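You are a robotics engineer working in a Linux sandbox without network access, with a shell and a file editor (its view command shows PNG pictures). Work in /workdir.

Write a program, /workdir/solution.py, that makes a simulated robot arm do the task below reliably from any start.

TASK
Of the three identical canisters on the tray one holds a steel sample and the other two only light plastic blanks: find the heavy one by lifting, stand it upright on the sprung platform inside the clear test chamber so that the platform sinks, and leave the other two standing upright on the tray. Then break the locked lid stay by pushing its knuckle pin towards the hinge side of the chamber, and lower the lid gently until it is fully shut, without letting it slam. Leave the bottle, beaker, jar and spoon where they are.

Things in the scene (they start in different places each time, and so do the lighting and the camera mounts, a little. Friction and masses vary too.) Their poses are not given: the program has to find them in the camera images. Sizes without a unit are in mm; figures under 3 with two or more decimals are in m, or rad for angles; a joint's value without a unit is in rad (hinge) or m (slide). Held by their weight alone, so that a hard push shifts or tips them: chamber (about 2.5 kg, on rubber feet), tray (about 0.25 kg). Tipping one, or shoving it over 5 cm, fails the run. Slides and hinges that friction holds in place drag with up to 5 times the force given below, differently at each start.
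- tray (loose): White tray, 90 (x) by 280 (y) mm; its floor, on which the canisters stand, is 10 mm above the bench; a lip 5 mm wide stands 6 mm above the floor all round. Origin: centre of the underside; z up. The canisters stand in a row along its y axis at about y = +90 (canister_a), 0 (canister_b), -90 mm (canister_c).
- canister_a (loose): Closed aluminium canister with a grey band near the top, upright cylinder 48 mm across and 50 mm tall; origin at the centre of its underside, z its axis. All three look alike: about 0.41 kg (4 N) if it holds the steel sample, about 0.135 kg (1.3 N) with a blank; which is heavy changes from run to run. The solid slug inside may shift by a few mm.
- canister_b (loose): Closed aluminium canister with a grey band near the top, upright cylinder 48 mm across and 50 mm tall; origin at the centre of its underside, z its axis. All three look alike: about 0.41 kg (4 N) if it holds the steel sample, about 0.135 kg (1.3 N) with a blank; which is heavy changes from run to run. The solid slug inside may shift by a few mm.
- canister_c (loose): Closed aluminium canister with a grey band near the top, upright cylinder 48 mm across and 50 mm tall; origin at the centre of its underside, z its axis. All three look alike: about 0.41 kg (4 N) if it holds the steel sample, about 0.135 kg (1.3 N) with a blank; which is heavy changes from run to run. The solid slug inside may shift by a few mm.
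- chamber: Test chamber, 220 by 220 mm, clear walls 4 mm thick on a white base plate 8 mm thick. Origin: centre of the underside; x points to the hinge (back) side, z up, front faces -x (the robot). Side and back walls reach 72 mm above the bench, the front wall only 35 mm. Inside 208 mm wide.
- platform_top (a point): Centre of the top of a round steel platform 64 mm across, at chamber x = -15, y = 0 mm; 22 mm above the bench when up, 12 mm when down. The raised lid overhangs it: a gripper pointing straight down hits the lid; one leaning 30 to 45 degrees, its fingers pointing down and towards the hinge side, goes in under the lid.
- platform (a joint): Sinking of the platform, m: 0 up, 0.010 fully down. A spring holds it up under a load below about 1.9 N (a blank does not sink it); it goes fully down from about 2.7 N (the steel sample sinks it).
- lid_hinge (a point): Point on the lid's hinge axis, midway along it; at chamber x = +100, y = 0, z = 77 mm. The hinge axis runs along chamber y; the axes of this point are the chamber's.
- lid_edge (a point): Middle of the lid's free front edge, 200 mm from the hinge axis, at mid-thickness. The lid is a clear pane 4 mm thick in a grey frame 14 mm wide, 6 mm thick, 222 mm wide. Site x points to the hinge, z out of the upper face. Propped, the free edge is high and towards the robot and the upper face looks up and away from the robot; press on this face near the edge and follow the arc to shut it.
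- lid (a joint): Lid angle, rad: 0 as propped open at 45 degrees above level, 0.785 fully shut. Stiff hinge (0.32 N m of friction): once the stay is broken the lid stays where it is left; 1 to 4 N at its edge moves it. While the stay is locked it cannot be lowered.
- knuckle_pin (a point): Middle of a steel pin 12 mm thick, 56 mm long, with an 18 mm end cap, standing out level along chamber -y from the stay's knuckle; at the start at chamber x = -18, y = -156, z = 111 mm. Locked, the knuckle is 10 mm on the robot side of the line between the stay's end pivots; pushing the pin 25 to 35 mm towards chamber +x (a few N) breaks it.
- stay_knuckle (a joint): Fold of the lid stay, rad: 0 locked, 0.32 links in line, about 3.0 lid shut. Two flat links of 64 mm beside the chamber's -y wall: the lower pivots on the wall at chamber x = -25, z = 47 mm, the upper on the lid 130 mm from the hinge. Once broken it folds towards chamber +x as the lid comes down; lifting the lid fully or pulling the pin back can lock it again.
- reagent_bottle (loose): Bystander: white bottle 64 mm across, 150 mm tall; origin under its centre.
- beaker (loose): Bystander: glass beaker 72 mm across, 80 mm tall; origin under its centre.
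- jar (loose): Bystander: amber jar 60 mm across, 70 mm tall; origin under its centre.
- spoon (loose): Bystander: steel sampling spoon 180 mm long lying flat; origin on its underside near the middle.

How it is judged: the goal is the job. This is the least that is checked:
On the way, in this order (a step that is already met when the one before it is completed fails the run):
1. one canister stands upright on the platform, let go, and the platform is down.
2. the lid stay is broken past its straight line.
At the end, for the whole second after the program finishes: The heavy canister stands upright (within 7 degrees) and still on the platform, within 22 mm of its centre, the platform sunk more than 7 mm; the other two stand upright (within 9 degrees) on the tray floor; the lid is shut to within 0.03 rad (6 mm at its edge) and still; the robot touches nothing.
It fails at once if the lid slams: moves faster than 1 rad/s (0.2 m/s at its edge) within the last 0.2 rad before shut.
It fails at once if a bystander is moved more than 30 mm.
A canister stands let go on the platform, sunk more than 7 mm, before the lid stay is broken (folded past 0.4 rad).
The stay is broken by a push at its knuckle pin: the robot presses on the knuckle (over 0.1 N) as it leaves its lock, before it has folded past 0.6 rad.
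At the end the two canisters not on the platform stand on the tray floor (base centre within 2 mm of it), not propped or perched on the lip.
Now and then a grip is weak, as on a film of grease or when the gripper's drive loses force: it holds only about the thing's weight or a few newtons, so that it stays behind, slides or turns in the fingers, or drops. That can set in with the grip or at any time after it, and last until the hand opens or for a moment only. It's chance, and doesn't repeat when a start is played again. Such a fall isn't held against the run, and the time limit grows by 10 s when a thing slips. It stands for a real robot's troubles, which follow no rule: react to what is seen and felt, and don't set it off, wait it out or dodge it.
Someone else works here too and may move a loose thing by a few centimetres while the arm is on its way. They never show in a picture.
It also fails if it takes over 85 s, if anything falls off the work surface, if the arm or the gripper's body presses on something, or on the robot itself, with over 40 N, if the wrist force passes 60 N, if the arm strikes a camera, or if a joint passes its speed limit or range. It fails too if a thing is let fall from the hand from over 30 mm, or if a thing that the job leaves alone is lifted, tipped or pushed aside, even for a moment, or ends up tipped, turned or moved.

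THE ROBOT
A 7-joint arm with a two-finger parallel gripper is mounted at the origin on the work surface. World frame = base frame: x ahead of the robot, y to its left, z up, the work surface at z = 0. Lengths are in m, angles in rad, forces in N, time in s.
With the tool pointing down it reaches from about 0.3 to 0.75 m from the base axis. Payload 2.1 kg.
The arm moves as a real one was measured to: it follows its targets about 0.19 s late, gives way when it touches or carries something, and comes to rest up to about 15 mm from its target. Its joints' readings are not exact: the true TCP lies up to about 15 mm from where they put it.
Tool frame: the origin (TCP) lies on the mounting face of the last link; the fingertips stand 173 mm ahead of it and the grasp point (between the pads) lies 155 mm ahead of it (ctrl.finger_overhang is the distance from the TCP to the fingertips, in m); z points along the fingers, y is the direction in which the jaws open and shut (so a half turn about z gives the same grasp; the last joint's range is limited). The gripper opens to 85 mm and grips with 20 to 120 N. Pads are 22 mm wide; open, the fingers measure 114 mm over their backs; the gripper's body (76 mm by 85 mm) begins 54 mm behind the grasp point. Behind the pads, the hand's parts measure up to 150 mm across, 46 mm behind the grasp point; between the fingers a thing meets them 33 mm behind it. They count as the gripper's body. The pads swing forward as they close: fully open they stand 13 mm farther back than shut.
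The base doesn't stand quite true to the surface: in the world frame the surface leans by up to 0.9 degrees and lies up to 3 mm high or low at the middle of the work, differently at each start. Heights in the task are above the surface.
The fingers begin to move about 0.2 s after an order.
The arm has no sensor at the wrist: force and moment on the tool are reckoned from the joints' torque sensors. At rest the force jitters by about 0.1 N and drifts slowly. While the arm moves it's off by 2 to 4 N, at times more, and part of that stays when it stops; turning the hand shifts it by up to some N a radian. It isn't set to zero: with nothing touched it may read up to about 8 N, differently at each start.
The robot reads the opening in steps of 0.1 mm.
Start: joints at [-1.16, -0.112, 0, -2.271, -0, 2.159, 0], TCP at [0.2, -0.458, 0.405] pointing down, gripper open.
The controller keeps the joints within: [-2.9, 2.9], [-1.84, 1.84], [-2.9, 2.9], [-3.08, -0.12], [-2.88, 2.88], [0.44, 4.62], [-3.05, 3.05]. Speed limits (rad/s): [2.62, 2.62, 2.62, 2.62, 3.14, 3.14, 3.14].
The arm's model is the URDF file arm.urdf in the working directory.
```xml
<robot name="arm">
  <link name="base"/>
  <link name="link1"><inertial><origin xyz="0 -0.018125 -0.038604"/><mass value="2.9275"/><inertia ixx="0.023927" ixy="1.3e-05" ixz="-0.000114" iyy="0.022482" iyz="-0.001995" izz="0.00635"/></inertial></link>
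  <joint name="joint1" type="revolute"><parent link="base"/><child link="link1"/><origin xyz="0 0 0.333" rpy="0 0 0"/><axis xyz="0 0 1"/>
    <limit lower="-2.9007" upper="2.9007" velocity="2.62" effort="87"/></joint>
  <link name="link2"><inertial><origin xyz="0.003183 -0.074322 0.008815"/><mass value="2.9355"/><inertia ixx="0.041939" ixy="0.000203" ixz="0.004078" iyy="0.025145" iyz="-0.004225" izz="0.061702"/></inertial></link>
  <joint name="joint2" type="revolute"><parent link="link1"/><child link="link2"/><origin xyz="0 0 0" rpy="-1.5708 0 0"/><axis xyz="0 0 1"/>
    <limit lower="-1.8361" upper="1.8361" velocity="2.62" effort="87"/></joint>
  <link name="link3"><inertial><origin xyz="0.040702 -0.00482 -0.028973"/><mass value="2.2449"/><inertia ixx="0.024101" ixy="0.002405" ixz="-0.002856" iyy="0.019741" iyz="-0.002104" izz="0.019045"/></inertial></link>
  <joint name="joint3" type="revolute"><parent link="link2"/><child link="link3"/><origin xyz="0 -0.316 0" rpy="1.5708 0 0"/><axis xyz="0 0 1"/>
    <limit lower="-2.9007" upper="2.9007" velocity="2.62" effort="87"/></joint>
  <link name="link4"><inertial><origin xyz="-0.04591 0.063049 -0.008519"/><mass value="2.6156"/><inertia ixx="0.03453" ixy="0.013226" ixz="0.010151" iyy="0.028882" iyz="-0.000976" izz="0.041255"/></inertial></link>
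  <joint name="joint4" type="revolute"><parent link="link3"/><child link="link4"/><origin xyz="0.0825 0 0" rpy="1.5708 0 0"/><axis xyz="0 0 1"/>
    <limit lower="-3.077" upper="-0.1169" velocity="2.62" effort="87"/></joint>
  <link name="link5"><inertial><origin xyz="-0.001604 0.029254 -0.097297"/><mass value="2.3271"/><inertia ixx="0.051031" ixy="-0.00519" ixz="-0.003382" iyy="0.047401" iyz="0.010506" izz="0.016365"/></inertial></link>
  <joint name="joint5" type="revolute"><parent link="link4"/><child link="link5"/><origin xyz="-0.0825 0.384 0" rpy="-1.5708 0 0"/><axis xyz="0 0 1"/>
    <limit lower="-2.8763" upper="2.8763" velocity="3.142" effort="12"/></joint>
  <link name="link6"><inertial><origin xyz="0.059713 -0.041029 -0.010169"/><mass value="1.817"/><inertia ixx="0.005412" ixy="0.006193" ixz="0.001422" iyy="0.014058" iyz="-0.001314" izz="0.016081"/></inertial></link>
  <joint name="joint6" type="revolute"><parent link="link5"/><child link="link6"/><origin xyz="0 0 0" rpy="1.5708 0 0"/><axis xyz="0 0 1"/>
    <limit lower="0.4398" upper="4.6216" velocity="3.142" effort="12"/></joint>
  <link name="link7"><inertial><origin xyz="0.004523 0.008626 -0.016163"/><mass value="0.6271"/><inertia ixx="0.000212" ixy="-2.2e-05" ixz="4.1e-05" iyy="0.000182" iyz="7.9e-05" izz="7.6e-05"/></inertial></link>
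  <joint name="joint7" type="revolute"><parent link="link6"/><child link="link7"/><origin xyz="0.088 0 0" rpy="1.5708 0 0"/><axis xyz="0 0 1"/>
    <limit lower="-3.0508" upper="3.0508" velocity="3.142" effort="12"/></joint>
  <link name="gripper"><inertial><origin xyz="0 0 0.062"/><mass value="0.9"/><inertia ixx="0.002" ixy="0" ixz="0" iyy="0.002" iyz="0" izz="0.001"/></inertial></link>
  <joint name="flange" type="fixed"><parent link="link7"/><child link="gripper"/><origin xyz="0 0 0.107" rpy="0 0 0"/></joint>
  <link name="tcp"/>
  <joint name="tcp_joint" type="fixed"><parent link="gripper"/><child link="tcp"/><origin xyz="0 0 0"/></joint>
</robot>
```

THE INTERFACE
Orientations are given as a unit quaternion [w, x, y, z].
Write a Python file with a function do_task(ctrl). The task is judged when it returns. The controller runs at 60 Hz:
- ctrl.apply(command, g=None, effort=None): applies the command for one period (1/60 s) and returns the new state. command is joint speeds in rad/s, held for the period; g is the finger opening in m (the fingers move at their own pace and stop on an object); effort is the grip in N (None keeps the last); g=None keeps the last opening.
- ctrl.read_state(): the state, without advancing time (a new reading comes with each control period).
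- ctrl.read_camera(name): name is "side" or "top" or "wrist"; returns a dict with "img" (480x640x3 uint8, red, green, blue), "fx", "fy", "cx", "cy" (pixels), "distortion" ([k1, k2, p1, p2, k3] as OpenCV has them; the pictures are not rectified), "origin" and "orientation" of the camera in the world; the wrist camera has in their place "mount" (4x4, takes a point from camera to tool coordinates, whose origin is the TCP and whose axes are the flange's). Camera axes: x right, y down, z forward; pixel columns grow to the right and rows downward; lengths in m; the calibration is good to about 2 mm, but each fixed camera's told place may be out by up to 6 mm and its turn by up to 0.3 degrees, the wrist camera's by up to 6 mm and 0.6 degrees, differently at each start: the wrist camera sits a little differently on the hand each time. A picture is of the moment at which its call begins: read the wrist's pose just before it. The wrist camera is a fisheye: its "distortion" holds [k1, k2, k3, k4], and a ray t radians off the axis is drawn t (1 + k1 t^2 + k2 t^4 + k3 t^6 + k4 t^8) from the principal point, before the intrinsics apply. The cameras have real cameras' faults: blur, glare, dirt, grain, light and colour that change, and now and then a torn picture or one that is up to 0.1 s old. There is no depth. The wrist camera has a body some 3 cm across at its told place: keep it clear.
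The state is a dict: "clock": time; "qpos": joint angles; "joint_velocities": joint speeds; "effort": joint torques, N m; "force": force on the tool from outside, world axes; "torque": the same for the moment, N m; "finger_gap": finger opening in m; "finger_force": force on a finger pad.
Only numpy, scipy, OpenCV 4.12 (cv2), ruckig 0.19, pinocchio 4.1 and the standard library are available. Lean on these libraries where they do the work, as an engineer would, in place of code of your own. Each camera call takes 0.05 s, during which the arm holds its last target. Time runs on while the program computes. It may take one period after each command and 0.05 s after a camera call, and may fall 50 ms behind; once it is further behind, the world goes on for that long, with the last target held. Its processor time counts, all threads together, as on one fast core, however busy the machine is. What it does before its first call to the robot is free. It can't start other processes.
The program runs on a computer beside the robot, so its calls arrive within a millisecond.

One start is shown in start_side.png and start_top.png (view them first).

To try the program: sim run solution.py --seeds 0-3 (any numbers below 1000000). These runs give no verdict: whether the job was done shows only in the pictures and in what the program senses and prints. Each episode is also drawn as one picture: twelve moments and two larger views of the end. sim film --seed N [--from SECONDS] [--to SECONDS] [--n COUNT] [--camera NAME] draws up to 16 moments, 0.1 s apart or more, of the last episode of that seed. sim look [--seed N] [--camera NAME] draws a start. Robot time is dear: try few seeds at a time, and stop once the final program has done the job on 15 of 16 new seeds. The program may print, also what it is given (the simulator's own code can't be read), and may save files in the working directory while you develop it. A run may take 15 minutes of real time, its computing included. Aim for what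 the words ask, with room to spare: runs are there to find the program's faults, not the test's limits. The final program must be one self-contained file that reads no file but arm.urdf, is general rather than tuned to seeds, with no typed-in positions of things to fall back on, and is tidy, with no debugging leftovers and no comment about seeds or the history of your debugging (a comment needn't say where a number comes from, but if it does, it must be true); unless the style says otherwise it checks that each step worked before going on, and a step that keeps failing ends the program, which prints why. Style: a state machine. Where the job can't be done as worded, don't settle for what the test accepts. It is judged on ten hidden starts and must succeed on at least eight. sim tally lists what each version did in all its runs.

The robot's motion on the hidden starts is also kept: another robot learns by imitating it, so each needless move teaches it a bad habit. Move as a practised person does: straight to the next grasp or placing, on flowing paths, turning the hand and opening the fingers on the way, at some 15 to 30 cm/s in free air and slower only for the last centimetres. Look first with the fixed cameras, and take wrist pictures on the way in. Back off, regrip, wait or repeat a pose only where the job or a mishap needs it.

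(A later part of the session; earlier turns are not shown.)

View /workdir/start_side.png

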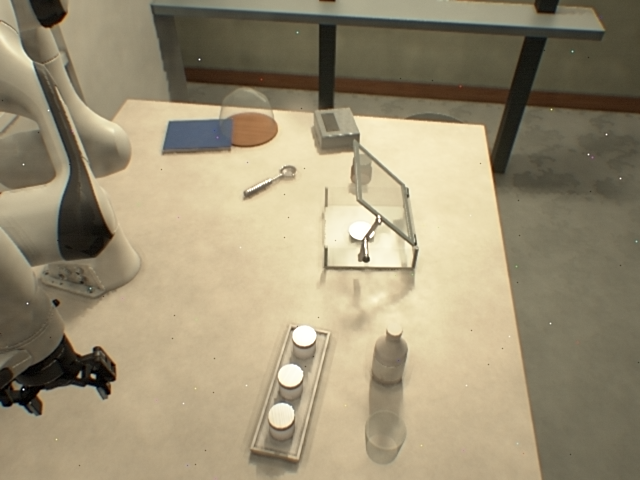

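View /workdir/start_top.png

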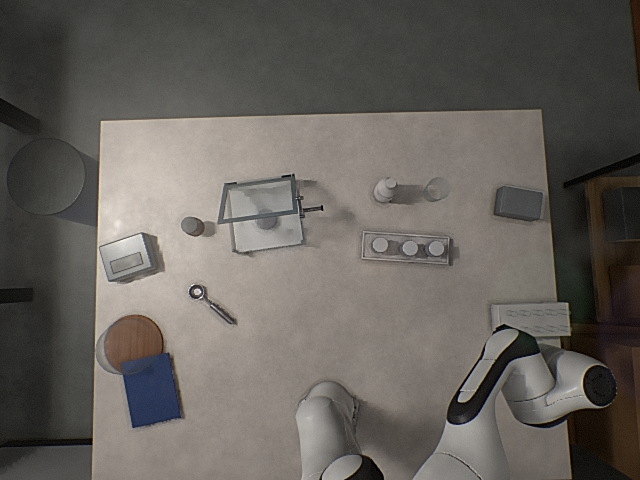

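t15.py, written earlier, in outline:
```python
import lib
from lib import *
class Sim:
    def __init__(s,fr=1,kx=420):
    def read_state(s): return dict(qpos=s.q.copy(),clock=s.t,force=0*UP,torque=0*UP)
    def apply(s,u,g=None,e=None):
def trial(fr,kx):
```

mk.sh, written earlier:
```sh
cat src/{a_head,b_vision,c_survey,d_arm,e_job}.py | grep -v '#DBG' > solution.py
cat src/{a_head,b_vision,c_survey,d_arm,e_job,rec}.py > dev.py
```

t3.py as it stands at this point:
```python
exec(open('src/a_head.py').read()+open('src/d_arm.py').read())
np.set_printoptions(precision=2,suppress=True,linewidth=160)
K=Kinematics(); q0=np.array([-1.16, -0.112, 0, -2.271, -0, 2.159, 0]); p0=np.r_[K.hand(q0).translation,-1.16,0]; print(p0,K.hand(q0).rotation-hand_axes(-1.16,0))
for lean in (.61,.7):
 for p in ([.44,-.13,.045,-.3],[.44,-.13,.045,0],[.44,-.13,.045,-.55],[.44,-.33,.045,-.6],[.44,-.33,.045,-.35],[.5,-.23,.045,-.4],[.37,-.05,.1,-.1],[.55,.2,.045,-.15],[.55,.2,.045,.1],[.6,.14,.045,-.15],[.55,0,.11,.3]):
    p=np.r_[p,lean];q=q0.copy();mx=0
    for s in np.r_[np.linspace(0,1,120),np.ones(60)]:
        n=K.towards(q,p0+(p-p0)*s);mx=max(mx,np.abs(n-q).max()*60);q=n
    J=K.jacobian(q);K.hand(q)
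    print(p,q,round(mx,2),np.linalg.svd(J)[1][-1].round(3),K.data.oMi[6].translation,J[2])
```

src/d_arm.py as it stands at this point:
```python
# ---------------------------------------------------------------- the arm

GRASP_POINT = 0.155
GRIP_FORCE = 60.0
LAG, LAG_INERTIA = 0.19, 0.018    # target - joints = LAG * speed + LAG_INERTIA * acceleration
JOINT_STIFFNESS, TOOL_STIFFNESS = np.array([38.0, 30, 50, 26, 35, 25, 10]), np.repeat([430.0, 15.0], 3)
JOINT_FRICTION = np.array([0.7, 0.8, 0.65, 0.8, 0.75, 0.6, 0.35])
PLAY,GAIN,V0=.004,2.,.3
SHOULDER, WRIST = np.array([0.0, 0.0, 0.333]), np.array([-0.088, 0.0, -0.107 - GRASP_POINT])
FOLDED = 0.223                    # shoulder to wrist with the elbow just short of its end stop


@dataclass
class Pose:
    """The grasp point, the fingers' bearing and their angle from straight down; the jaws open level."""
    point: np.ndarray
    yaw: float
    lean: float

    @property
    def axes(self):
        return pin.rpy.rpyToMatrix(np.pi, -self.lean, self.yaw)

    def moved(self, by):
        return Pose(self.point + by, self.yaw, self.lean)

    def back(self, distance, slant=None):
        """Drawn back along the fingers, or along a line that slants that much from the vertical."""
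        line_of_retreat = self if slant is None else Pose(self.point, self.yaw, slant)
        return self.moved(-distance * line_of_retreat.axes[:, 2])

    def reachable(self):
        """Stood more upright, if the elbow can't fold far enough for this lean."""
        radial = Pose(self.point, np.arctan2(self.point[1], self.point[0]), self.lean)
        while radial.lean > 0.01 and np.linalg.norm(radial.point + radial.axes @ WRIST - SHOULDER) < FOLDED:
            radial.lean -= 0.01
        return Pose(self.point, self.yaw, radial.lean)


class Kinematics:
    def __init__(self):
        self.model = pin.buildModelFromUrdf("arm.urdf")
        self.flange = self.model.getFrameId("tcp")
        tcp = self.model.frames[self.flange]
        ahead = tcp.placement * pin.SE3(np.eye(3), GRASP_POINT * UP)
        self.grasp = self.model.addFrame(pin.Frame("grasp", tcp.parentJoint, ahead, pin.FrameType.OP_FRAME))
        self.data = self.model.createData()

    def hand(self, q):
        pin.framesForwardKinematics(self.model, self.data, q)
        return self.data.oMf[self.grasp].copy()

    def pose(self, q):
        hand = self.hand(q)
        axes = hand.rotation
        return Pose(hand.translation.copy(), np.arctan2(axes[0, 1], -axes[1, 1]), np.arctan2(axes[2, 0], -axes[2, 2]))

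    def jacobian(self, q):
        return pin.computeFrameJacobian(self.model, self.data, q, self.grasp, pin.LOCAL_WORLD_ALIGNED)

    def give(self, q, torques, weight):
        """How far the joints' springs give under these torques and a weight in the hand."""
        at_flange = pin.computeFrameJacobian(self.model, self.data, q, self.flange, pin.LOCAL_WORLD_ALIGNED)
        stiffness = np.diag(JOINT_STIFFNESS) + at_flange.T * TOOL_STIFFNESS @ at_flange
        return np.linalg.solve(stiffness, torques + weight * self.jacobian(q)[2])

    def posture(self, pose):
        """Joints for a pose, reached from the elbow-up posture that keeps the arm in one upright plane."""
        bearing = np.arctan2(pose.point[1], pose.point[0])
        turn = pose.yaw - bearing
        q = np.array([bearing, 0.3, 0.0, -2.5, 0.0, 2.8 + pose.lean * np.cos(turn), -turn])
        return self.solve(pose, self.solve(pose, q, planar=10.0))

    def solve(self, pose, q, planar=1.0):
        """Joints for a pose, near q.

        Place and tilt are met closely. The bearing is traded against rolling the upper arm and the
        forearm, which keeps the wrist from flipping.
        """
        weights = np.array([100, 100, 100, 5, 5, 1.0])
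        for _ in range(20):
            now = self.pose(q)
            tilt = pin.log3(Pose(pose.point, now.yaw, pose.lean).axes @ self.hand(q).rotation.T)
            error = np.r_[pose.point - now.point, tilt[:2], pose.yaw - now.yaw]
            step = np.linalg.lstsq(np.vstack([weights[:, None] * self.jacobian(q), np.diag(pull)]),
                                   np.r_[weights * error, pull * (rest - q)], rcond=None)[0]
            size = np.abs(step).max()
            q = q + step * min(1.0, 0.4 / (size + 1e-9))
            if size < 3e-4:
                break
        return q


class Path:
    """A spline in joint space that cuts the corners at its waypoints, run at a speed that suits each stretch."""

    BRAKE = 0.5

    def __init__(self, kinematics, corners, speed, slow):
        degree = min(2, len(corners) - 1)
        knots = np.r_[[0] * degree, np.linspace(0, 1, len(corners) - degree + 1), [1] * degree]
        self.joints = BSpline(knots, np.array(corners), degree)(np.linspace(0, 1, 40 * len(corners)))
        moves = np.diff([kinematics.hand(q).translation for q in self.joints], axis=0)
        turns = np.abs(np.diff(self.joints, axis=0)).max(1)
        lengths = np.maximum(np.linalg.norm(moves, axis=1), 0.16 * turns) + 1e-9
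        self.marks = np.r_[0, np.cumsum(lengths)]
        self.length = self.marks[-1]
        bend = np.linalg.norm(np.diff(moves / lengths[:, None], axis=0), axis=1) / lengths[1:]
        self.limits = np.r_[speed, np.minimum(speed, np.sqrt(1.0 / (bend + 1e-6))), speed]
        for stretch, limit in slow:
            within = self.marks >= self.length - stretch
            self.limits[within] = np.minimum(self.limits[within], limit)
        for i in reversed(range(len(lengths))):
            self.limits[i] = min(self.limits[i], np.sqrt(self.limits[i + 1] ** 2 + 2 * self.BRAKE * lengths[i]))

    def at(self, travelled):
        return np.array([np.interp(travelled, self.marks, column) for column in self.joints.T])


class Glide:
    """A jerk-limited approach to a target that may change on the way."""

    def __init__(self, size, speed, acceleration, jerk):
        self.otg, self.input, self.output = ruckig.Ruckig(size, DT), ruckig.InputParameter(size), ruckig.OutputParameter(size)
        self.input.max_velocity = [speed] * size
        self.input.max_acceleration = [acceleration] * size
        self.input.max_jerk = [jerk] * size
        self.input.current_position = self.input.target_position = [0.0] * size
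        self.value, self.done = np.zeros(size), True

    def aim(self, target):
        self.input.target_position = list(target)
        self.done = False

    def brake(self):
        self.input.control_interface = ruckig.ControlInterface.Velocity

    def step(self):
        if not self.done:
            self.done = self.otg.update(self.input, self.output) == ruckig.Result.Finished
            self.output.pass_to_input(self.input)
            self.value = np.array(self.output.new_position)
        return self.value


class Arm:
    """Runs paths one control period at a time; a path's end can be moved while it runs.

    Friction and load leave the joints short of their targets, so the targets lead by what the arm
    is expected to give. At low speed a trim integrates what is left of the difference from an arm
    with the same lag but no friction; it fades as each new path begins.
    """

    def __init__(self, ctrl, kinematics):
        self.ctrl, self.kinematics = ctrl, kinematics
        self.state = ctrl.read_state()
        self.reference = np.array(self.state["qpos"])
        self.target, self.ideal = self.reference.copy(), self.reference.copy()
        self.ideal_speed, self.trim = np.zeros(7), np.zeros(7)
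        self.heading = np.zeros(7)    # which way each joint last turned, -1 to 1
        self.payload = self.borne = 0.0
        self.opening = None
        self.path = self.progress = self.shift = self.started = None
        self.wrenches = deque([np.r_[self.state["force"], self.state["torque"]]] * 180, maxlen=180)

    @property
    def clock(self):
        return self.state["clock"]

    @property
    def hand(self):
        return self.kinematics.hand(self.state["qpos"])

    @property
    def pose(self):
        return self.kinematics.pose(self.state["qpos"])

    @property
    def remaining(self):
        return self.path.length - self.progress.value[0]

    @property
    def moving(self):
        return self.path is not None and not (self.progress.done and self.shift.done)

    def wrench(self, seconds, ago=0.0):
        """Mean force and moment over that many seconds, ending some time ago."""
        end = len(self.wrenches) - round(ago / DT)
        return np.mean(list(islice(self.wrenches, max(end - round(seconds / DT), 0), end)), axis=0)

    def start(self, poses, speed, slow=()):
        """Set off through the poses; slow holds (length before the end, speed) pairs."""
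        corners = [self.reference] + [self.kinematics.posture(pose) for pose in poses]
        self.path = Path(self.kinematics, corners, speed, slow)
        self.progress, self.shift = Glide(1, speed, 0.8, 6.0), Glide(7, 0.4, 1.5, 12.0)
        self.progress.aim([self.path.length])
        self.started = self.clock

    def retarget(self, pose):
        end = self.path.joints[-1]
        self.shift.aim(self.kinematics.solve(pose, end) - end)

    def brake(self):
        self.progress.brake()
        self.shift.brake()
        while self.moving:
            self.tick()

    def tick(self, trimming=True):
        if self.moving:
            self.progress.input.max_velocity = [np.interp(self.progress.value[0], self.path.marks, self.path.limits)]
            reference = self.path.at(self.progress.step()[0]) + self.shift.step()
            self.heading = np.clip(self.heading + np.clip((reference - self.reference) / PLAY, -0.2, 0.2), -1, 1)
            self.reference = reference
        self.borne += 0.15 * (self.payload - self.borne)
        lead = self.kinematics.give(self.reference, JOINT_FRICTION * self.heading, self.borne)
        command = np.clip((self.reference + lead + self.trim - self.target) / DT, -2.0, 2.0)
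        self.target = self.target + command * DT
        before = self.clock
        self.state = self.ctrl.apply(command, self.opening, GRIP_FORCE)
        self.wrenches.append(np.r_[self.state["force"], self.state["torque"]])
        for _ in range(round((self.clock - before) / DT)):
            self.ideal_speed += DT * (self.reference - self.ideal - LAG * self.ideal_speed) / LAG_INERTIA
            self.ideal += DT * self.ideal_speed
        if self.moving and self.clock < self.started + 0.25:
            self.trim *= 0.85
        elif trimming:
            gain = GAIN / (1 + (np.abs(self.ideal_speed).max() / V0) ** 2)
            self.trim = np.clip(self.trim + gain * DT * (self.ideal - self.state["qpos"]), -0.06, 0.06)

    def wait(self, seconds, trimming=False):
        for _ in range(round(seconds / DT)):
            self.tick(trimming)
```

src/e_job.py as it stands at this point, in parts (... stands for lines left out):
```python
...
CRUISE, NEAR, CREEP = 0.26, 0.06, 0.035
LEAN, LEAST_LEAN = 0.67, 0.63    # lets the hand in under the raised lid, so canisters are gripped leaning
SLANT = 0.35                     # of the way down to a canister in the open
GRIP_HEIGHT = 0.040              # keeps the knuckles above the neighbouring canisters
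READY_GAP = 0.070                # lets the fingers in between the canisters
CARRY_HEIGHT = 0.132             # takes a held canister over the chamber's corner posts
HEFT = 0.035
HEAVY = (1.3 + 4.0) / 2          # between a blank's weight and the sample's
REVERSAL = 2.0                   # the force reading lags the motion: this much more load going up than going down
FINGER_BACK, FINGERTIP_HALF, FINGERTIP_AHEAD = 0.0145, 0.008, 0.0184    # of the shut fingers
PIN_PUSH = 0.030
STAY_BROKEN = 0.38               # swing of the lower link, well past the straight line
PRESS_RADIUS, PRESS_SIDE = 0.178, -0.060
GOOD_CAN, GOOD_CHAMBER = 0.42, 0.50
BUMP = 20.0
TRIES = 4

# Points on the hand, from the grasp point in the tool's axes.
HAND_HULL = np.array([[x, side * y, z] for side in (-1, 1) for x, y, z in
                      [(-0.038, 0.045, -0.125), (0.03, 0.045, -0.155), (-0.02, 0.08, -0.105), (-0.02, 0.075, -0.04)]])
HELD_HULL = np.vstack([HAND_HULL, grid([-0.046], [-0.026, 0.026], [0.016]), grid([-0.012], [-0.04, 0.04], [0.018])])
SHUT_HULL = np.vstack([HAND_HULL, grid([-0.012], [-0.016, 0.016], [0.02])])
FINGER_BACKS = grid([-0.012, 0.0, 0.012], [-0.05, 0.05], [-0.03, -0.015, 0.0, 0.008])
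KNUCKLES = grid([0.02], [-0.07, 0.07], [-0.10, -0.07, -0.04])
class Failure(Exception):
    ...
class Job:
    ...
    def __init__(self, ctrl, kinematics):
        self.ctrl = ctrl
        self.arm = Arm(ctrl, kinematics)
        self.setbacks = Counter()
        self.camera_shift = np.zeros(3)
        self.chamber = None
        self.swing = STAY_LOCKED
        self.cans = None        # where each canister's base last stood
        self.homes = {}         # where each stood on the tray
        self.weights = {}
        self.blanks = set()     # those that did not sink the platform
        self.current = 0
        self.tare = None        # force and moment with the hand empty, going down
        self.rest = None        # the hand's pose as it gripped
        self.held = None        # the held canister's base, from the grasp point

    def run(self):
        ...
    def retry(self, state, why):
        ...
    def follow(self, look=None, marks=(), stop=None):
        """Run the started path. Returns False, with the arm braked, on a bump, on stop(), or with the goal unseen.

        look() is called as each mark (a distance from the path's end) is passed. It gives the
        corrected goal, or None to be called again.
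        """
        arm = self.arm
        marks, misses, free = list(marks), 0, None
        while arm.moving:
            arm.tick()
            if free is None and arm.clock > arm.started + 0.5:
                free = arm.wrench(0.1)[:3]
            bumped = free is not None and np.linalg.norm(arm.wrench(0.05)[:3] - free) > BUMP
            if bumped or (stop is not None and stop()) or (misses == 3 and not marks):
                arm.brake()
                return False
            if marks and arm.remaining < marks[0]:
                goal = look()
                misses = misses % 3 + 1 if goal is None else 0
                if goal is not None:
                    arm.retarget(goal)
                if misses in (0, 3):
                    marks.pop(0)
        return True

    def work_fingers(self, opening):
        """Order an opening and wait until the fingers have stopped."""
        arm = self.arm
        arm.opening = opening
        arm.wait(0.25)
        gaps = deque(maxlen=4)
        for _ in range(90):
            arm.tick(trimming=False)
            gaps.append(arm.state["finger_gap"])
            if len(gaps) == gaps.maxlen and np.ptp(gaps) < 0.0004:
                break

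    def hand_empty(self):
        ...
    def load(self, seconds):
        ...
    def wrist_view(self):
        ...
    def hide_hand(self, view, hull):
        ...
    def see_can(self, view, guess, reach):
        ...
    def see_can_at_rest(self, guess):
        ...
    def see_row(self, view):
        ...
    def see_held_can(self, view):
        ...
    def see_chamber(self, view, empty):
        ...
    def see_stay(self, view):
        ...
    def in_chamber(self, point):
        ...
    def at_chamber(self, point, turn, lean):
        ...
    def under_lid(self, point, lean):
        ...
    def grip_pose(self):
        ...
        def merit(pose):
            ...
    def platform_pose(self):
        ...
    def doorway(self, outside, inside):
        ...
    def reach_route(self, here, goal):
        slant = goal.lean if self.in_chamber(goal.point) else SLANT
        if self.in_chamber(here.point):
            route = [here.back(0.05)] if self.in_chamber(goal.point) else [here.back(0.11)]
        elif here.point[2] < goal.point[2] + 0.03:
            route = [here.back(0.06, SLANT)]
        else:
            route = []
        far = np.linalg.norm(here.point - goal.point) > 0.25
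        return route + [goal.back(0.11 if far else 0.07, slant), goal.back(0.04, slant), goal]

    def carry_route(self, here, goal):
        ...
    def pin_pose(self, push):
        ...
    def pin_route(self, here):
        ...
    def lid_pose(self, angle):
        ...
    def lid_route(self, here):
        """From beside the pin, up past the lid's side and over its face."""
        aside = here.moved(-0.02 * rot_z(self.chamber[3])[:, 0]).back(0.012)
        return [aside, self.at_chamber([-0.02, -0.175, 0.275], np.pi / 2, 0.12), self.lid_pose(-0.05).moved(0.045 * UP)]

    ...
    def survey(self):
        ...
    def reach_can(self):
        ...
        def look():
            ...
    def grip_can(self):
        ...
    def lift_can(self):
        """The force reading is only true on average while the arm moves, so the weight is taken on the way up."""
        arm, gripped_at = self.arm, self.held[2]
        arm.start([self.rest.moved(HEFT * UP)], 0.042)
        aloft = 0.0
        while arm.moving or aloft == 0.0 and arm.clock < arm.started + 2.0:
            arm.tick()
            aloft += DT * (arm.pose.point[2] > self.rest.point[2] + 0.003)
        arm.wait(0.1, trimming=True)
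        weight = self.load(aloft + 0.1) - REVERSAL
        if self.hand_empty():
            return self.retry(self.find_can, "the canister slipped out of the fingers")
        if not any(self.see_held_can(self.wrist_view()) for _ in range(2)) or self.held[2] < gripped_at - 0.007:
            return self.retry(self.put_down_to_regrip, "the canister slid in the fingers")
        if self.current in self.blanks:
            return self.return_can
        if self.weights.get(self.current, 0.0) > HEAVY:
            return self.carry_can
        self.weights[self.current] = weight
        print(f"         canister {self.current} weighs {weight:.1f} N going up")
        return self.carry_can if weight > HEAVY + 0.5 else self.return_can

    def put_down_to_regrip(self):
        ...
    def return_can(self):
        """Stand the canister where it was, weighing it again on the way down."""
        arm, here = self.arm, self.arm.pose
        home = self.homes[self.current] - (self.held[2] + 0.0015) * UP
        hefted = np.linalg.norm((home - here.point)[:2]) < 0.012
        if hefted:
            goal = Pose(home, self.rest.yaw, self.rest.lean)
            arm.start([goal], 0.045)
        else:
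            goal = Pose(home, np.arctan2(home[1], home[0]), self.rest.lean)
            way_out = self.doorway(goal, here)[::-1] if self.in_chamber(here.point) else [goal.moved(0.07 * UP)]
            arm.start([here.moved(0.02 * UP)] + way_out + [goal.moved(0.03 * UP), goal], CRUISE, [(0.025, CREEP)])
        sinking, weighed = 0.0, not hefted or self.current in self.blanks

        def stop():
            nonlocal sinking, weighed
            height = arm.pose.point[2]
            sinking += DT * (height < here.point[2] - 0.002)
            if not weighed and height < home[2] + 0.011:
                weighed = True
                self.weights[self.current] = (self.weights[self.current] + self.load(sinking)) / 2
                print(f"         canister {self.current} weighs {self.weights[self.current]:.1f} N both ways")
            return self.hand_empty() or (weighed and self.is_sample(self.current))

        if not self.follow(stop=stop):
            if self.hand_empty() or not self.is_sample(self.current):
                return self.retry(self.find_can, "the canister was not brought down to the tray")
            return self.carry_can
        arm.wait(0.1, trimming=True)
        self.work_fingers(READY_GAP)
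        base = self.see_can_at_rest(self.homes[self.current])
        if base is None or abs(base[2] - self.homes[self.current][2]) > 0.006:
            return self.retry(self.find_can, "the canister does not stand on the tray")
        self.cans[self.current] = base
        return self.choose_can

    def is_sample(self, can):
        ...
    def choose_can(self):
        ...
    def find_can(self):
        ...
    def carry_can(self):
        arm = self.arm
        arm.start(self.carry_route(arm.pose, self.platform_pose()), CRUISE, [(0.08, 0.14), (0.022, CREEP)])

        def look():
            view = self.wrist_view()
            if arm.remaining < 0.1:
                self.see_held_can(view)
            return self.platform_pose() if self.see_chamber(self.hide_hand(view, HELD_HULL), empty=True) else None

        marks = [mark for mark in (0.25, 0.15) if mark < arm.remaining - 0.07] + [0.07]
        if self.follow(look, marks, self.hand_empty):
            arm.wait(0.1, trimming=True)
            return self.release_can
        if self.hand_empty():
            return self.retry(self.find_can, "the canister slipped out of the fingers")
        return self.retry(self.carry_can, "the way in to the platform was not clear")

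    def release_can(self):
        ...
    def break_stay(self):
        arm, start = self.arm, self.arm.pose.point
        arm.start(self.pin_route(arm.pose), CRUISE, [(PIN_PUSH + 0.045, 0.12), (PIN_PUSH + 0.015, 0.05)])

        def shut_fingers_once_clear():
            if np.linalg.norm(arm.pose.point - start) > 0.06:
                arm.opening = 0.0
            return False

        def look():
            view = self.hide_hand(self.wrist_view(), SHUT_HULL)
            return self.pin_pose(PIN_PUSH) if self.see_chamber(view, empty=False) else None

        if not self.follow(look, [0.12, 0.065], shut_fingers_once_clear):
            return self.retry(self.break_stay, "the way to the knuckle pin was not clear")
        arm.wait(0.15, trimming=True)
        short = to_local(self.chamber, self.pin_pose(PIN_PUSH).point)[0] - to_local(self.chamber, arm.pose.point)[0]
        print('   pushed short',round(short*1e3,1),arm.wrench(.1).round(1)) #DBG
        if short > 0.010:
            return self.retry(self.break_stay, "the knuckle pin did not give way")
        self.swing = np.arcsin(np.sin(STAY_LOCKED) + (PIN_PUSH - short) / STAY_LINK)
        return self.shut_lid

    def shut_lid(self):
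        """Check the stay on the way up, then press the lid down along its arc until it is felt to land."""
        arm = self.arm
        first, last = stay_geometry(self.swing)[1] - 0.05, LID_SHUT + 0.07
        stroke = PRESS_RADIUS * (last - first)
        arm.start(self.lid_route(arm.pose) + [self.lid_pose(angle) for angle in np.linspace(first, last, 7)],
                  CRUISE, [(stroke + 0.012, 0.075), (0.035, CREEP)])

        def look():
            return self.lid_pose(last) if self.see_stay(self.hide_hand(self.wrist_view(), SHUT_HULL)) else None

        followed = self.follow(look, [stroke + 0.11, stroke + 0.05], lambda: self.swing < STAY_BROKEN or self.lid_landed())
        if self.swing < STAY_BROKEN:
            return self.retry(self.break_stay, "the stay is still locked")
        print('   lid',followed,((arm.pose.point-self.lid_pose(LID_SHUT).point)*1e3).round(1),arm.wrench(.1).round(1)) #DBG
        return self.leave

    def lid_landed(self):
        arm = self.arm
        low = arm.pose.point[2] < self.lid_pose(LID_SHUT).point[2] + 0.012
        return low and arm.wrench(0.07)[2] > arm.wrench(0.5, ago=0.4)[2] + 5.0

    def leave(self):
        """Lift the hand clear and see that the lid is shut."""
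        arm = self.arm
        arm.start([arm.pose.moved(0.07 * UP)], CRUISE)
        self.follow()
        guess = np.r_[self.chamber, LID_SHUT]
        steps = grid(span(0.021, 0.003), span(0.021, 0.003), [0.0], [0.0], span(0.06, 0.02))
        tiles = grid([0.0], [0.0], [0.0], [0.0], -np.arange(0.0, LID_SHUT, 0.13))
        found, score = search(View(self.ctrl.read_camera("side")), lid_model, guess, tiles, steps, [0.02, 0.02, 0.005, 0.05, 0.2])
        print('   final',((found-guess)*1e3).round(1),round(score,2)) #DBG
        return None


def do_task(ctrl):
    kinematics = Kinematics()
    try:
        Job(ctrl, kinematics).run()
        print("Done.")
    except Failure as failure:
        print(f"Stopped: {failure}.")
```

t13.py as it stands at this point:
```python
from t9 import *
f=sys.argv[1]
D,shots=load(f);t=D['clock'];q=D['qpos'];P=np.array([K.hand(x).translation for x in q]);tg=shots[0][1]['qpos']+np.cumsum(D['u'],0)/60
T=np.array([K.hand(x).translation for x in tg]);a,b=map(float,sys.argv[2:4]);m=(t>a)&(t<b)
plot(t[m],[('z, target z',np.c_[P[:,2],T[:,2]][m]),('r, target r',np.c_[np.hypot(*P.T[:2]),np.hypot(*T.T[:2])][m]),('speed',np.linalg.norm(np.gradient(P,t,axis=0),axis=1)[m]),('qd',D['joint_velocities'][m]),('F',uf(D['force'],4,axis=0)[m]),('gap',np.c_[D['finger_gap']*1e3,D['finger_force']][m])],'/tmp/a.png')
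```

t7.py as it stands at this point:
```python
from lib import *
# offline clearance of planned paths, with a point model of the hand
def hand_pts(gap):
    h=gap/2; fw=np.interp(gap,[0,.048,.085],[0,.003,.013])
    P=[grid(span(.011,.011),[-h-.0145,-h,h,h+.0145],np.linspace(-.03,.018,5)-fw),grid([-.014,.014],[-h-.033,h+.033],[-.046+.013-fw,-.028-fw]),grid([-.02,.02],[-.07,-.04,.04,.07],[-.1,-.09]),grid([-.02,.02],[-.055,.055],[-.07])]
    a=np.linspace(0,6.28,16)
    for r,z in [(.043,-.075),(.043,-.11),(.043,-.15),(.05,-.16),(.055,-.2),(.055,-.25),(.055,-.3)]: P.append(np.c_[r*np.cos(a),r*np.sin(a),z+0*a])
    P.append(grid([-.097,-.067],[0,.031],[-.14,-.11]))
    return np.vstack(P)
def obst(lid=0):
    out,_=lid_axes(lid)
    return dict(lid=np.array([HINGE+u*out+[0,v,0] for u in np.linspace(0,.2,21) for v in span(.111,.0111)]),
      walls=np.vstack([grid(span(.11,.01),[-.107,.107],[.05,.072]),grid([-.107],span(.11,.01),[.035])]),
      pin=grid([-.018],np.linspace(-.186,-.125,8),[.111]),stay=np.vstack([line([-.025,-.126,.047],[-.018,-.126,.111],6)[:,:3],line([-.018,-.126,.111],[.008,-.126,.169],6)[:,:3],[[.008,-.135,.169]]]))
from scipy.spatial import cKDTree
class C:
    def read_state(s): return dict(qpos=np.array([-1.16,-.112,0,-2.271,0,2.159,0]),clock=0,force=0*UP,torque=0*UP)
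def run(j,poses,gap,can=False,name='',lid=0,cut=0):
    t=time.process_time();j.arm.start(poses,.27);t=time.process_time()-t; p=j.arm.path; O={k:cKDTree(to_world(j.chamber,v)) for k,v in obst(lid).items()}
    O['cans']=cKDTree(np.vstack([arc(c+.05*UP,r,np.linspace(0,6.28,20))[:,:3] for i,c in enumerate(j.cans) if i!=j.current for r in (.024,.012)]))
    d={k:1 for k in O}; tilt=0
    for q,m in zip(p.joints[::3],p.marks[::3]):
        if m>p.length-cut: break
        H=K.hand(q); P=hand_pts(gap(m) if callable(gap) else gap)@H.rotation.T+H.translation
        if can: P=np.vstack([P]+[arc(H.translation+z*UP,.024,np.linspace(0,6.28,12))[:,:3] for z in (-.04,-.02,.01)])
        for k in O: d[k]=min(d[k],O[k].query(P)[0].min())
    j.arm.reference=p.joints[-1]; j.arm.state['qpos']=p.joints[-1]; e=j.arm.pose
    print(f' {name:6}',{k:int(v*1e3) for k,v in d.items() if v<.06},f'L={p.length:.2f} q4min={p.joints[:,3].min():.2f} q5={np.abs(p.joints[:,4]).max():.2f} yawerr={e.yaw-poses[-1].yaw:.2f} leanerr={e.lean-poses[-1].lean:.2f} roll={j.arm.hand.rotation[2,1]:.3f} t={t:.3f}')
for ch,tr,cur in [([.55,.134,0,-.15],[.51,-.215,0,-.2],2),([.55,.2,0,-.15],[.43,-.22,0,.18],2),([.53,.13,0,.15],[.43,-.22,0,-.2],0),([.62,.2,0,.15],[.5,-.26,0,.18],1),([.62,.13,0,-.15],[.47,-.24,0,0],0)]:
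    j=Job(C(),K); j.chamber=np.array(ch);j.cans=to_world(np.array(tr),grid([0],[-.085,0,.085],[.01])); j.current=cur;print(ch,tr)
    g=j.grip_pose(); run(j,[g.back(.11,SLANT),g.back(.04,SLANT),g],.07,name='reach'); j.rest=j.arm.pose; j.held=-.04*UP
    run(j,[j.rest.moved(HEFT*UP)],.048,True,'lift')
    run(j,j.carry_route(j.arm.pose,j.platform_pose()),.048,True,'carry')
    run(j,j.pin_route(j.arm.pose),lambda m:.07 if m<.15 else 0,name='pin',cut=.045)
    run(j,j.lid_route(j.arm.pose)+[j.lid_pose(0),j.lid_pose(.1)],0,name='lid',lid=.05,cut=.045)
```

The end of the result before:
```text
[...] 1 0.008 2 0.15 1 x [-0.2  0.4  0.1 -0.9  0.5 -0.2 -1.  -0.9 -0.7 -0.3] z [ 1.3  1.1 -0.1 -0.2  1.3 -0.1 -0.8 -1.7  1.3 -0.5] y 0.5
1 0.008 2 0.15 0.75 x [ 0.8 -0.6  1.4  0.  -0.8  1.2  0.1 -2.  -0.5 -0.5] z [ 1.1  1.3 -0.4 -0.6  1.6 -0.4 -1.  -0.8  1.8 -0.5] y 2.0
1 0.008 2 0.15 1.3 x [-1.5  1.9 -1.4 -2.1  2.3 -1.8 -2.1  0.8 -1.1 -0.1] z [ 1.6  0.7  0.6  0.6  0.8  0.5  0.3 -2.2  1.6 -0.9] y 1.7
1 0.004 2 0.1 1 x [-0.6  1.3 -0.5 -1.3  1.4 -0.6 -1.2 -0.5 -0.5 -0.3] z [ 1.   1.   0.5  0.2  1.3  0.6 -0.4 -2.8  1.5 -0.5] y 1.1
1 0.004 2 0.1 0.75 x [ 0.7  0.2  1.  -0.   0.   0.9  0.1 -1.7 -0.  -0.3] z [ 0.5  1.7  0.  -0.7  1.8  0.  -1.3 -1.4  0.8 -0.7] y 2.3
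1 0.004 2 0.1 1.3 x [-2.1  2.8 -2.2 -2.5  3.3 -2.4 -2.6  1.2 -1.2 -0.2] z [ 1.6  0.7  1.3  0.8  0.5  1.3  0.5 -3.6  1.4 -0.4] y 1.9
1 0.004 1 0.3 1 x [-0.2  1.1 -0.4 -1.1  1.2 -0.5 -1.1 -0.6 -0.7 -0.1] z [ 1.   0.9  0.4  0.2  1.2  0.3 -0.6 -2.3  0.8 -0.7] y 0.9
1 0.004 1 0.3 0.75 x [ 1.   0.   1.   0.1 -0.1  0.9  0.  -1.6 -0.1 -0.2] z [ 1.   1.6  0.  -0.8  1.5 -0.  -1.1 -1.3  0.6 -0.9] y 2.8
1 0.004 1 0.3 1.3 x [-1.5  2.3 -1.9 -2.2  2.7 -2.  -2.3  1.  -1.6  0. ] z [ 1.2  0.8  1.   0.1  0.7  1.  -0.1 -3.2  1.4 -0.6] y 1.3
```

```bash
cd /workdir; python3 - <<'E'
s=open('src/d_arm.py').read()
s=s.replace("PLAY,GAIN,V0=.004,2.,.3\n","").replace("/ PLAY","/ 0.006").replace("GAIN /","1.5 /").replace("/ V0","/ 0.3")
open('src/d_arm.py','w').write(s)
s=open('src/e_job.py').read()
s=s.replace('''        marks, misses, free = list(marks), 0, None
''','''        marks, misses = list(marks), 0
''').replace('''            if free is None and arm.clock > arm.started + 0.5:
                free = arm.wrench(0.1)[:3]
            bumped = free is not None and np.linalg.norm(arm.wrench(0.05)[:3] - free) > BUMP
''','''            force = arm.wrench(0.05)[:3]
            bumped = (arm.clock > arm.started + 0.5 and np.linalg.norm(force) > BUMP
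                      and np.linalg.norm(force - arm.wrench(0.3, ago=1.2)[:3]) > BUMP)
''').replace("BUMP = 20.0","BUMP = 16.0")
s=s.replace("HEAVY = (1.3 + 4.0) / 2          # between a blank's weight and the sample's","BLANK_WEIGHT, SAMPLE_WEIGHT = 1.3, 4.0\nHEAVY = (BLANK_WEIGHT + SAMPLE_WEIGHT) / 2")
s=s.replace('''        arm.opening = opening
''','''        arm.opening, arm.payload = opening, 0.0
''')
s=s.replace('''        arm.start([self.rest.moved(HEFT * UP)], 0.042)
''','''        arm.payload = HEAVY
        arm.start([self.rest.moved(HEFT * UP)], 0.045)
''')
s=s.replace('''        arm, here = self.arm, self.arm.pose
''','''        arm, here = self.arm, self.arm.pose
        arm.payload = BLANK_WEIGHT
''')
s=s.replace('''        arm.start(self.carry_route(''','''        arm.payload = SAMPLE_WEIGHT
        arm.start(self.carry_route(''')
s=s.replace('''        far = np.linalg.norm(here.point - goal.point) > 0.25
        return route + [goal.back(0.11 if far else 0.07, slant), goal.back(0.04, slant), goal]''','''        above = goal.back(0.07, slant)
        if not route:
            above = above.moved(0.2 * (here.point - above.point))
        return route + [above, goal.back(0.04, slant), goal]''')
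s=s.replace("[2] + 0.012\n        return low","[2] + 0.018\n        return low")
a=s.index("        followed = self.follow(look, [stroke");b=s.index("def do_task")
s=s[:a]+'''        self.follow(look, [stroke + 0.11, stroke + 0.05], lambda: self.swing < STAY_BROKEN or self.lid_landed())
        if self.swing < STAY_BROKEN:
            return self.retry(self.break_stay, "the stay is still locked")
        return self.leave

    def lid_landed(self):
        arm = self.arm
        low = arm.pose.point[2] < self.lid_pose(LID_SHUT).point[2] + 0.018
        return low and arm.wrench(0.07)[2] > arm.wrench(0.5, ago=0.5)[2] + 5.0

    def leave(self):
        """Lift the hand clear and see that the lid is shut."""
        arm, landed = self.arm, self.lid_landed()
        print('   lid',landed,((arm.pose.point-self.lid_pose(LID_SHUT).point)*1e3).round(1),(arm.wrench(.07)-arm.wrench(0.5, ago=0.5))[:3].round(1)) #DBG
        arm.start([arm.pose.moved(0.06 * UP)], CRUISE)
        self.follow()
        view = View(self.ctrl.read_camera("side"))
        steps = grid(span(0.024, 0.002), span(0.024, 0.002), [0.0], span(0.02, 0.02), [0.0])
        angles = LID_SHUT - np.r_[0.0, 0.025, 0.05, np.arange(0.1, LID_SHUT, 0.05)]
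        scores = np.array([best_step(view, lid_model, np.r_[self.chamber, angle], steps, 0)[1] for angle in angles])
        print('   final',scores.round(2)) #DBG
        seen_shut, seen_open = scores[0] >= scores.max(), scores.max() > max(scores[0] + 0.08, GOOD_CHAMBER)
        if seen_shut or (landed and not seen_open):
            return None
        self.lid_angle = angles[np.argmax(scores)]
        return self.retry(self.shut_lid, "the lid is not shut")


'''+s[b:]
s=s.replace('''        self.swing = STAY_LOCKED
''','''        self.swing, self.lid_angle = STAY_LOCKED, 0.0
''')
s=s.replace('''(PIN_PUSH - short) / STAY_LINK)
''','''(PIN_PUSH - short) / STAY_LINK)
        self.lid_angle = stay_geometry(self.swing)[1]
''')
s=s.replace('''        first, last = stay_geometry(self.swing)[1] - 0.05, LID_SHUT + 0.07
        stroke = PRESS_RADIUS * (last - first)
        arm.start(self.lid_route(arm.pose) + [self.lid_pose(angle) for angle in np.linspace(first, last, 7)],
                  CRUISE, [(stroke + 0.012, 0.075), (0.035, CREEP)])
''','''        first, last = self.lid_angle - 0.05, LID_SHUT + 0.08
        stroke = PRESS_RADIUS * (last - first)
        from_pin = not self.in_chamber(arm.pose.point)
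        route = self.lid_route(arm.pose) if from_pin else []
        route += [self.lid_pose(first).moved(0.03 * UP)] + [self.lid_pose(angle) for angle in np.linspace(first, last, 7)]
        arm.start(route, CRUISE, [(stroke + 0.012, 0.075), (0.035, CREEP)])
''')
s=s.replace('''        self.follow(look, [stroke + 0.11, stroke + 0.05], lambda''','''        marks = [stroke + 0.11, stroke + 0.05] if from_pin else []
        self.follow(look, marks, lambda''')
s=s.replace(''', self.lid_pose(-0.05).moved(0.045 * UP)]''',''']''').replace("up past the lid's side and over its face","up past the lid's side")
s=s.replace("[-0.02, -0.175, 0.275], np.pi / 2, 0.12)]","[-0.02, -0.175, 0.275], np.pi / 2, 0.12),\n                self.at_chamber([-0.012, -0.08, 0.275], np.pi / 2, 0.0)]")
s=s.replace("up past the lid's side","up past the lid's side and over its face")
open('src/e_job.py','w').write(s)
E
sed -i 's/j.lid_route(j.arm.pose)+\[/j.lid_route(j.arm.pose)+[j.lid_pose(0).moved(.03*UP),/' t7.py; python3 t7.py | grep -e reach -e ' lid  '; python3 -c "
from t15 import *
E,L=trial(1,420);print(E);plot(L[:,0],[('p',L[:,1:]),('v',np.linalg.norm(np.gradient(L[:,1:],DT,axis=0),axis=1))],'/tmp/a.png')"; bash mk.sh; sim run dev.py --seeds 7-12 > o1.txt; cat > sh.sh <<'E'
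grep -v -e '^       can' -e ' row ' -e 'printed:' -e drawn -e ' chamber 0.0 ' -e ' s  choose' "$1"
E
bash sh.sh o1.txt
```

```text
 reach  {'pin': 8, 'stay': 49, 'cans': 11} L=0.60 q4min=-2.72 q5=0.67 yawerr=0.04 leanerr=0.00 roll=-0.002 t=0.003
 lid    {'lid': 24, 'walls': 34, 'pin': 1, 'stay': 9} L=0.32 q4min=-2.35 q5=0.45 yawerr=-0.00 leanerr=0.00 roll=-0.000 t=0.004
 reach  {'cans': 15} L=0.50 q4min=-3.00 q5=0.00 yawerr=0.00 leanerr=0.00 roll=-0.000 t=0.002
 lid    {'lid': 24, 'walls': 34, 'pin': 1, 'stay': 9} L=0.32 q4min=-2.38 q5=0.48 yawerr=-0.00 leanerr=0.00 roll=-0.000 t=0.004
 reach  {'cans': 10} L=0.41 q4min=-2.82 q5=0.67 yawerr=-0.03 leanerr=0.00 roll=0.002 t=0.003
 lid    {'lid': 24, 'walls': 34, 'pin': 1, 'stay': 9} L=0.32 q4min=-2.27 q5=0.35 yawerr=0.00 leanerr=0.00 roll=0.000 t=0.003
 reach  {'cans': 12} L=0.48 q4min=-2.70 q5=0.44 yawerr=0.02 leanerr=0.00 roll=-0.001 t=0.002
 lid    {'lid': 24, 'walls': 34, 'pin': 1, 'stay': 10} L=0.32 q4min=-1.89 q5=0.31 yawerr=-0.00 leanerr=0.00 roll=-0.000 t=0.004
 reach  {'cans': 14} L=0.44 q4min=-2.64 q5=0.66 yawerr=0.04 leanerr=0.00 roll=-0.002 t=0.002
 lid    {'lid': 24, 'walls': 34, 'pin': 2, 'stay': 9} L=0.32 q4min=-2.11 q5=0.38 yawerr=-0.00 leanerr=0.00 roll=-0.000 t=0.004
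[[-0.3 -1.2  1.2]
 [ 0.5  0.3  0.8]
 [-0.1 -0.2 -0.2]
 [-0.8 -0.4 -0.1]
 [ 0.4  0.3  1.2]
 [-0.1 -0.  -0.3]
 [-0.8 -0.5 -0.8]
 [-0.8 -1.6 -1.3]
 [-0.6 -0.6  1. ]
 [-0.1  0.4 -0.9]]
seed 7: ran (25.22 s, 0.8 s of it while the program computed)
  peaks (forces smoothed over 0.04 s; joint_speed as a share of its limit): {'wrist_N': 11.74, 'joint_speed': 0.52}
      0.0 s  survey
        [ 0.0016  0.0026 -0.0047] 0.84 [ 0.587  0.194 -0.    -0.087] 0.62 [ 0.466 -0.219  0.     0.169] 0.53
      0.9 s  reach_can
      3.9 s  grip_can
       off [-1.8  0.3  1.5] 0.67
      4.3 s  lift_can
       load 2.65 3.61 0.63
       held [ -2.9   2.  -37.2] 0.53 5.35
             canister 0 weighs 1.1 N going up
      5.3 s  return_can
       load 0.74 1.42 0.47
             canister 0 weighs 1.1 N both ways
      6.9 s  reach_can
      9.2 s  grip_can
       off [0.3 0.6 0.1] 0.67
      9.7 s  lift_can
       load 6.08 8.52 0.55
       held [ -1.4   1.  -37.6] 0.54 10.67
             canister 1 weighs 5.3 N going up
     10.7 s  carry_can
       held [ -0.1   0.3 -38.4] 0.52 13.1
     14.5 s  release_can
       placed [1.4 1.2 1.2] rise -1.3
     14.9 s  break_stay
       pushed short 1.6 [-6.4 -4.3  1.8 -0.7  0.9  0.7]
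     18.5 s  shut_lid
       stay 0.0 [-0.2 -3.  -0.1 12.9 33.8] 0.62 0.72 19.57
       stay 0.0 [ -5.7  -4.2   0.   63.8 -65.9] 0.55 0.64 19.97
     23.1 s  leave
       lid True [-0.8 -1.4  5.7] [-4.1 -2.3  9.4]
       final [0.51 0.53 0.53 0.52 0.5  0.48 0.43 0.41 0.39 0.36 0.34 0.34 0.33 0.33
     0.32 0.33 0.34]
    Done.
    rec 7495
seed 8: ran (25.43 s, 0.87 s of it while the program computed)
  peaks (forces smoothed over 0.04 s; joint_speed as a share of its limit): {'wrist_N': 14.44, 'joint_speed': 0.52}; upsets: ['chamber was moved 16 mm at 12.7 s']
      0.0 s  survey
        [ 0.003   0.0032 -0.0048] 0.83 [ 0.57   0.193 -0.     0.08 ] 0.58 [ 0.493 -0.252  0.    -0.05 ] 0.62
      0.9 s  reach_can
      3.9 s  grip_can
       off [-2.   0.4  1.4] 0.67
      4.4 s  lift_can
       load 3.15 0.88 0.65
       held [ -2.    2.6 -38.3] 0.55 5.38
             canister 0 weighs 0.0 N going up
      5.4 s  return_can
       load 1.04 1.87 0.45
             canister 0 weighs 0.7 N both ways
      7.0 s  reach_can
      9.2 s  grip_can
       off [-1.1 -0.2  1. ] 0.67
      9.7 s  lift_can
       load 5.88 4.79 0.53
       held [ -2.1   1.5 -37.7] 0.52 10.73
             canister 1 weighs 3.3 N going up
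     10.7 s  carry_can
       held [ -2.6  -0.6 -37.7] 0.51 13.18
     14.6 s  release_can
       placed [ 0.5  0.7 -0.8] rise -3.8
     15.0 s  break_stay
       pushed short 3.6 [ 3.2  5.9  6.9 -0.5  0.9  0.4]
     18.6 s  shut_lid
       stay 0.0 [  0.1  -4.2  -0.1  12.7 -11.8] 0.54 0.72 19.65
       stay 0.0 [ 0.1  2.  -0.1 -3.1 28.2] 0.56 0.72 20.02
     23.2 s  leave
       lid True [ 1. -1.  3.] [-2.8 -0.7  8.8]
       final [0.61 0.61 0.6  0.59 0.59 0.6  0.58 0.55 0.52 0.49 0.49 0.5  0.48 0.44
     0.4  0.38 0.43]
    Done.
    rec 87616
seed 9: ran (25.14 s, 0.86 s of it while the program computed)
  peaks (forces smoothed over 0.04 s; joint_speed as a share of its limit): {'wrist_N': 14.37, 'joint_speed': 0.52}; upsets: ['chamber was moved 22 mm at 12.4 s']
      0.0 s  survey
        [ 0.0014 -0.0012 -0.0047] 0.83 [ 0.605  0.145 -0.     0.081] 0.64 [ 0.483 -0.22   0.     0.166] 0.62
      0.9 s  reach_can
      4.0 s  grip_can
       off [-1.4  0.4  2.2] 0.67
      4.5 s  lift_can
       load 2.96 0.81 0.63
       held [  4.6  -1.6 -41.5] 0.54 5.48
             canister 0 weighs -0.1 N going up
      5.5 s  return_can
       load 1.06 2.3 0.37
             canister 0 weighs 0.8 N both ways
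      7.0 s  reach_can
      9.3 s  grip_can
       off [-2.7  1.1  2.1] 0.67
      9.8 s  lift_can
       load 6.12 4.28 0.53
       held [ -2.6   2.2 -37. ] 0.59 10.8
             canister 1 weighs 3.2 N going up
     10.8 s  carry_can
       held [ -3.9  -0.9 -36.6] 0.48 12.9
     14.3 s  release_can
       placed [-2.2  0.9 -2.7] rise -5.2
     14.7 s  break_stay
       pushed short 3.7 [-10.5   0.3   3.4  -0.3   0.8  -0.4]
     18.3 s  shut_lid
       stay 0.0 [ 0.8 -2.5 -0.   9.4 -7.7] 0.54 0.72 19.4
       stay 0.0 [ 2.   1.1 -0.  -2.4 -3.1] 0.53 0.73 19.78
     22.9 s  leave
       lid True [ 1.6 -0.1  5.8] [-3.6 -1.7 10. ]
       final [0.57 0.58 0.57 0.52 0.52 0.51 0.5  0.47 0.43 0.4  0.4  0.38 0.36 0.37
     0.34 0.33 0.32]
    Done.
    rec 50886
seed 10: ran (31.39 s, 0.81 s of it while the program computed)
  peaks (forces smoothed over 0.04 s; joint_speed as a share of its limit): {'wrist_N': 11.82, 'joint_speed': 0.52}
      0.0 s  survey
        [ 0.0053  0.0049 -0.0009] 0.83 [ 0.607  0.143 -0.    -0.112] 0.6 [ 0.467 -0.258  0.     0.129] 0.57
      0.9 s  reach_can
      3.8 s  grip_can
       off [-1.3 -0.4  2. ] 0.67
      4.2 s  lift_can
       load 3.84 -1.94 0.63
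       held [ -2.1   2.1 -37.1] 0.48 5.26
             canister 0 weighs -1.1 N going up
      5.3 s  return_can
       load 1.73 1.39 0.45
             canister 0 weighs 0.3 N both ways
      6.8 s  reach_can
      9.1 s  grip_can
       off [ 1.8 -0.2  0.7] 0.67
      9.6 s  lift_can
       load 4.0 -2.33 0.63
       held [  0.8  -0.  -37.9] 0.51 10.61
             canister 1 weighs -1.2 N going up
     10.6 s  return_can
       load 1.78 1.31 0.47
             canister 1 weighs 0.2 N both ways
     12.2 s  reach_can
     14.5 s  grip_can
       off [ 8.6 -2.8  0.2] 0.67
     15.0 s  lift_can
       load 6.38 2.4 0.53
       held [ -4.9   2.2 -32.7] 0.48 15.96
             canister 2 weighs 2.4 N going up
     16.0 s  return_can
       load 3.6 6.89 0.52
             canister 2 weighs 3.8 N both ways
     17.1 s  carry_can
       held [ -5.9  -0.4 -32.7] 0.62 19.21
     20.6 s  release_can
       placed [-2.8  0.4  2.4] rise -0.0
     21.1 s  break_stay
       pushed short 1.7 [ 1.5  1.9  3.7 -0.8  0.4  0.8]
     24.6 s  shut_lid
       stay 0.0 [-0.1 -4.4 -0.1 19.3 16.7] 0.6 0.73 25.69
       stay 0.0 [ 0.7  1.4 -0.1 -3.2 24.3] 0.62 0.72 26.07
     29.2 s  leave
       lid True [-1.  -1.4  5.4] [-3.7 -2.9  7.5]
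       final [0.53 0.54 0.53 0.54 0.51 0.47 0.45 0.43 0.4  0.39 0.38 0.36 0.35 0.37
     0.36 0.38 0.34]
    Done.
    rec 18052
seed 11: ran (20.53 s, 0.83 s of it while the program computed)
  peaks (forces smoothed over 0.04 s; joint_speed as a share of its limit): {'wrist_N': 14.9, 'joint_speed': 0.52}
      0.0 s  survey
        [ 0.0063 -0.0005 -0.002 ] 0.84 [ 0.554  0.161 -0.    -0.143] 0.54 [ 0.446 -0.217  0.    -0.142] 0.57
      0.9 s  reach_can
      3.9 s  grip_can
       off [-0.8  0.   0.9] 0.67
      4.3 s  lift_can
       load 5.85 6.9 0.53
       held [ -0.3   0.8 -38.1] 0.53 5.36
             canister 0 weighs 4.4 N going up
      5.4 s  carry_can
       held [ -4.1  -1.3 -37.3] 0.55 8.22
      9.6 s  release_can
       placed [ 0.7  0.8 -0.4] rise -3.8
     10.1 s  break_stay
       pushed short 2.7 [-4.9  2.   3.2 -0.3  0.9  0.3]
     13.7 s  shut_lid
       stay 0.0 [ -0.5  -3.2  -0.1  11.1 -11.1] 0.55 0.75 14.76
       stay 0.0 [ 0.   1.5 -0.1  1.3 23.3] 0.58 0.73 15.18
     18.4 s  leave
       lid True [ 1.5 -0.9  3.2] [-3.8 -2.9  9.1]
       final [0.57 0.58 0.56 0.53 0.5  0.49 0.46 0.42 0.38 0.36 0.35 0.37 0.38 0.39
     0.38 0.36 0.38]
    Done.
    rec 8972
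seed 12: ran (30.53 s, 0.83 s of it while the program computed)
  peaks (forces smoothed over 0.04 s; joint_speed as a share of its limit): {'wrist_N': 14.5, 'joint_speed': 0.53}
      0.0 s  survey
        [-0.0005  0.0017 -0.007 ] 0.78 [ 0.56   0.201 -0.    -0.099] 0.6 [ 0.455 -0.254  0.    -0.157] 0.65
      0.9 s  reach_can
      3.8 s  grip_can
       off [ 0.4  0.9 -0.4] 0.67
      4.3 s  lift_can
       load 3.15 1.19 0.63
       held [  1.7  -1.3 -39.8] 0.48 5.28
             canister 0 weighs 0.2 N going up
      5.3 s  return_can
       load 1.06 3.83 0.42
             canister 0 weighs 1.3 N both ways
      6.8 s  reach_can
      9.0 s  grip_can
       off [ 0.5  0.7 -0. ] 0.67
      9.5 s  lift_can
       load 3.56 1.61 0.63
       held [ -1.1   0.7 -37.9] 0.53 10.53
             canister 1 weighs 0.6 N going up
     10.5 s  return_can
       load 1.17 3.82 0.45
             canister 1 weighs 1.5 N both ways
     12.1 s  reach_can
     14.3 s  grip_can
       off [1.6 1.  0.5] 0.67
     14.8 s  lift_can
       load 6.45 5.12 0.53
       held [ -0.9   0.3 -37.3] 0.45 15.84
             canister 2 weighs 3.8 N going up
     15.8 s  carry_can
       held [ -1.5  -0.1 -37.3] 0.73 18.18
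     19.6 s  release_can
       placed [ 0.9  1.3 -1.6] rise -4.3
     20.0 s  break_stay
       pushed short 3.8 [-1.   3.1  2.7 -1.1  1.4 -0.3]
     23.6 s  shut_lid
       stay 0.0 [ -0.8  -3.4  -0.1  24.2 -19.1] 0.53 0.66 24.71
       stay 0.0 [0.  1.5 0.  2.7 3.5] 0.53 0.65 25.11
     28.4 s  leave
       lid True [ 0.9 -1.1  1.9] [-3.3 -1.4  9.5]
       final [0.59 0.59 0.6  0.57 0.56 0.51 0.49 0.44 0.43 0.42 0.4  0.41 0.4  0.39
     0.39 0.41 0.43]
    Done.
    rec 73045
6 run
```

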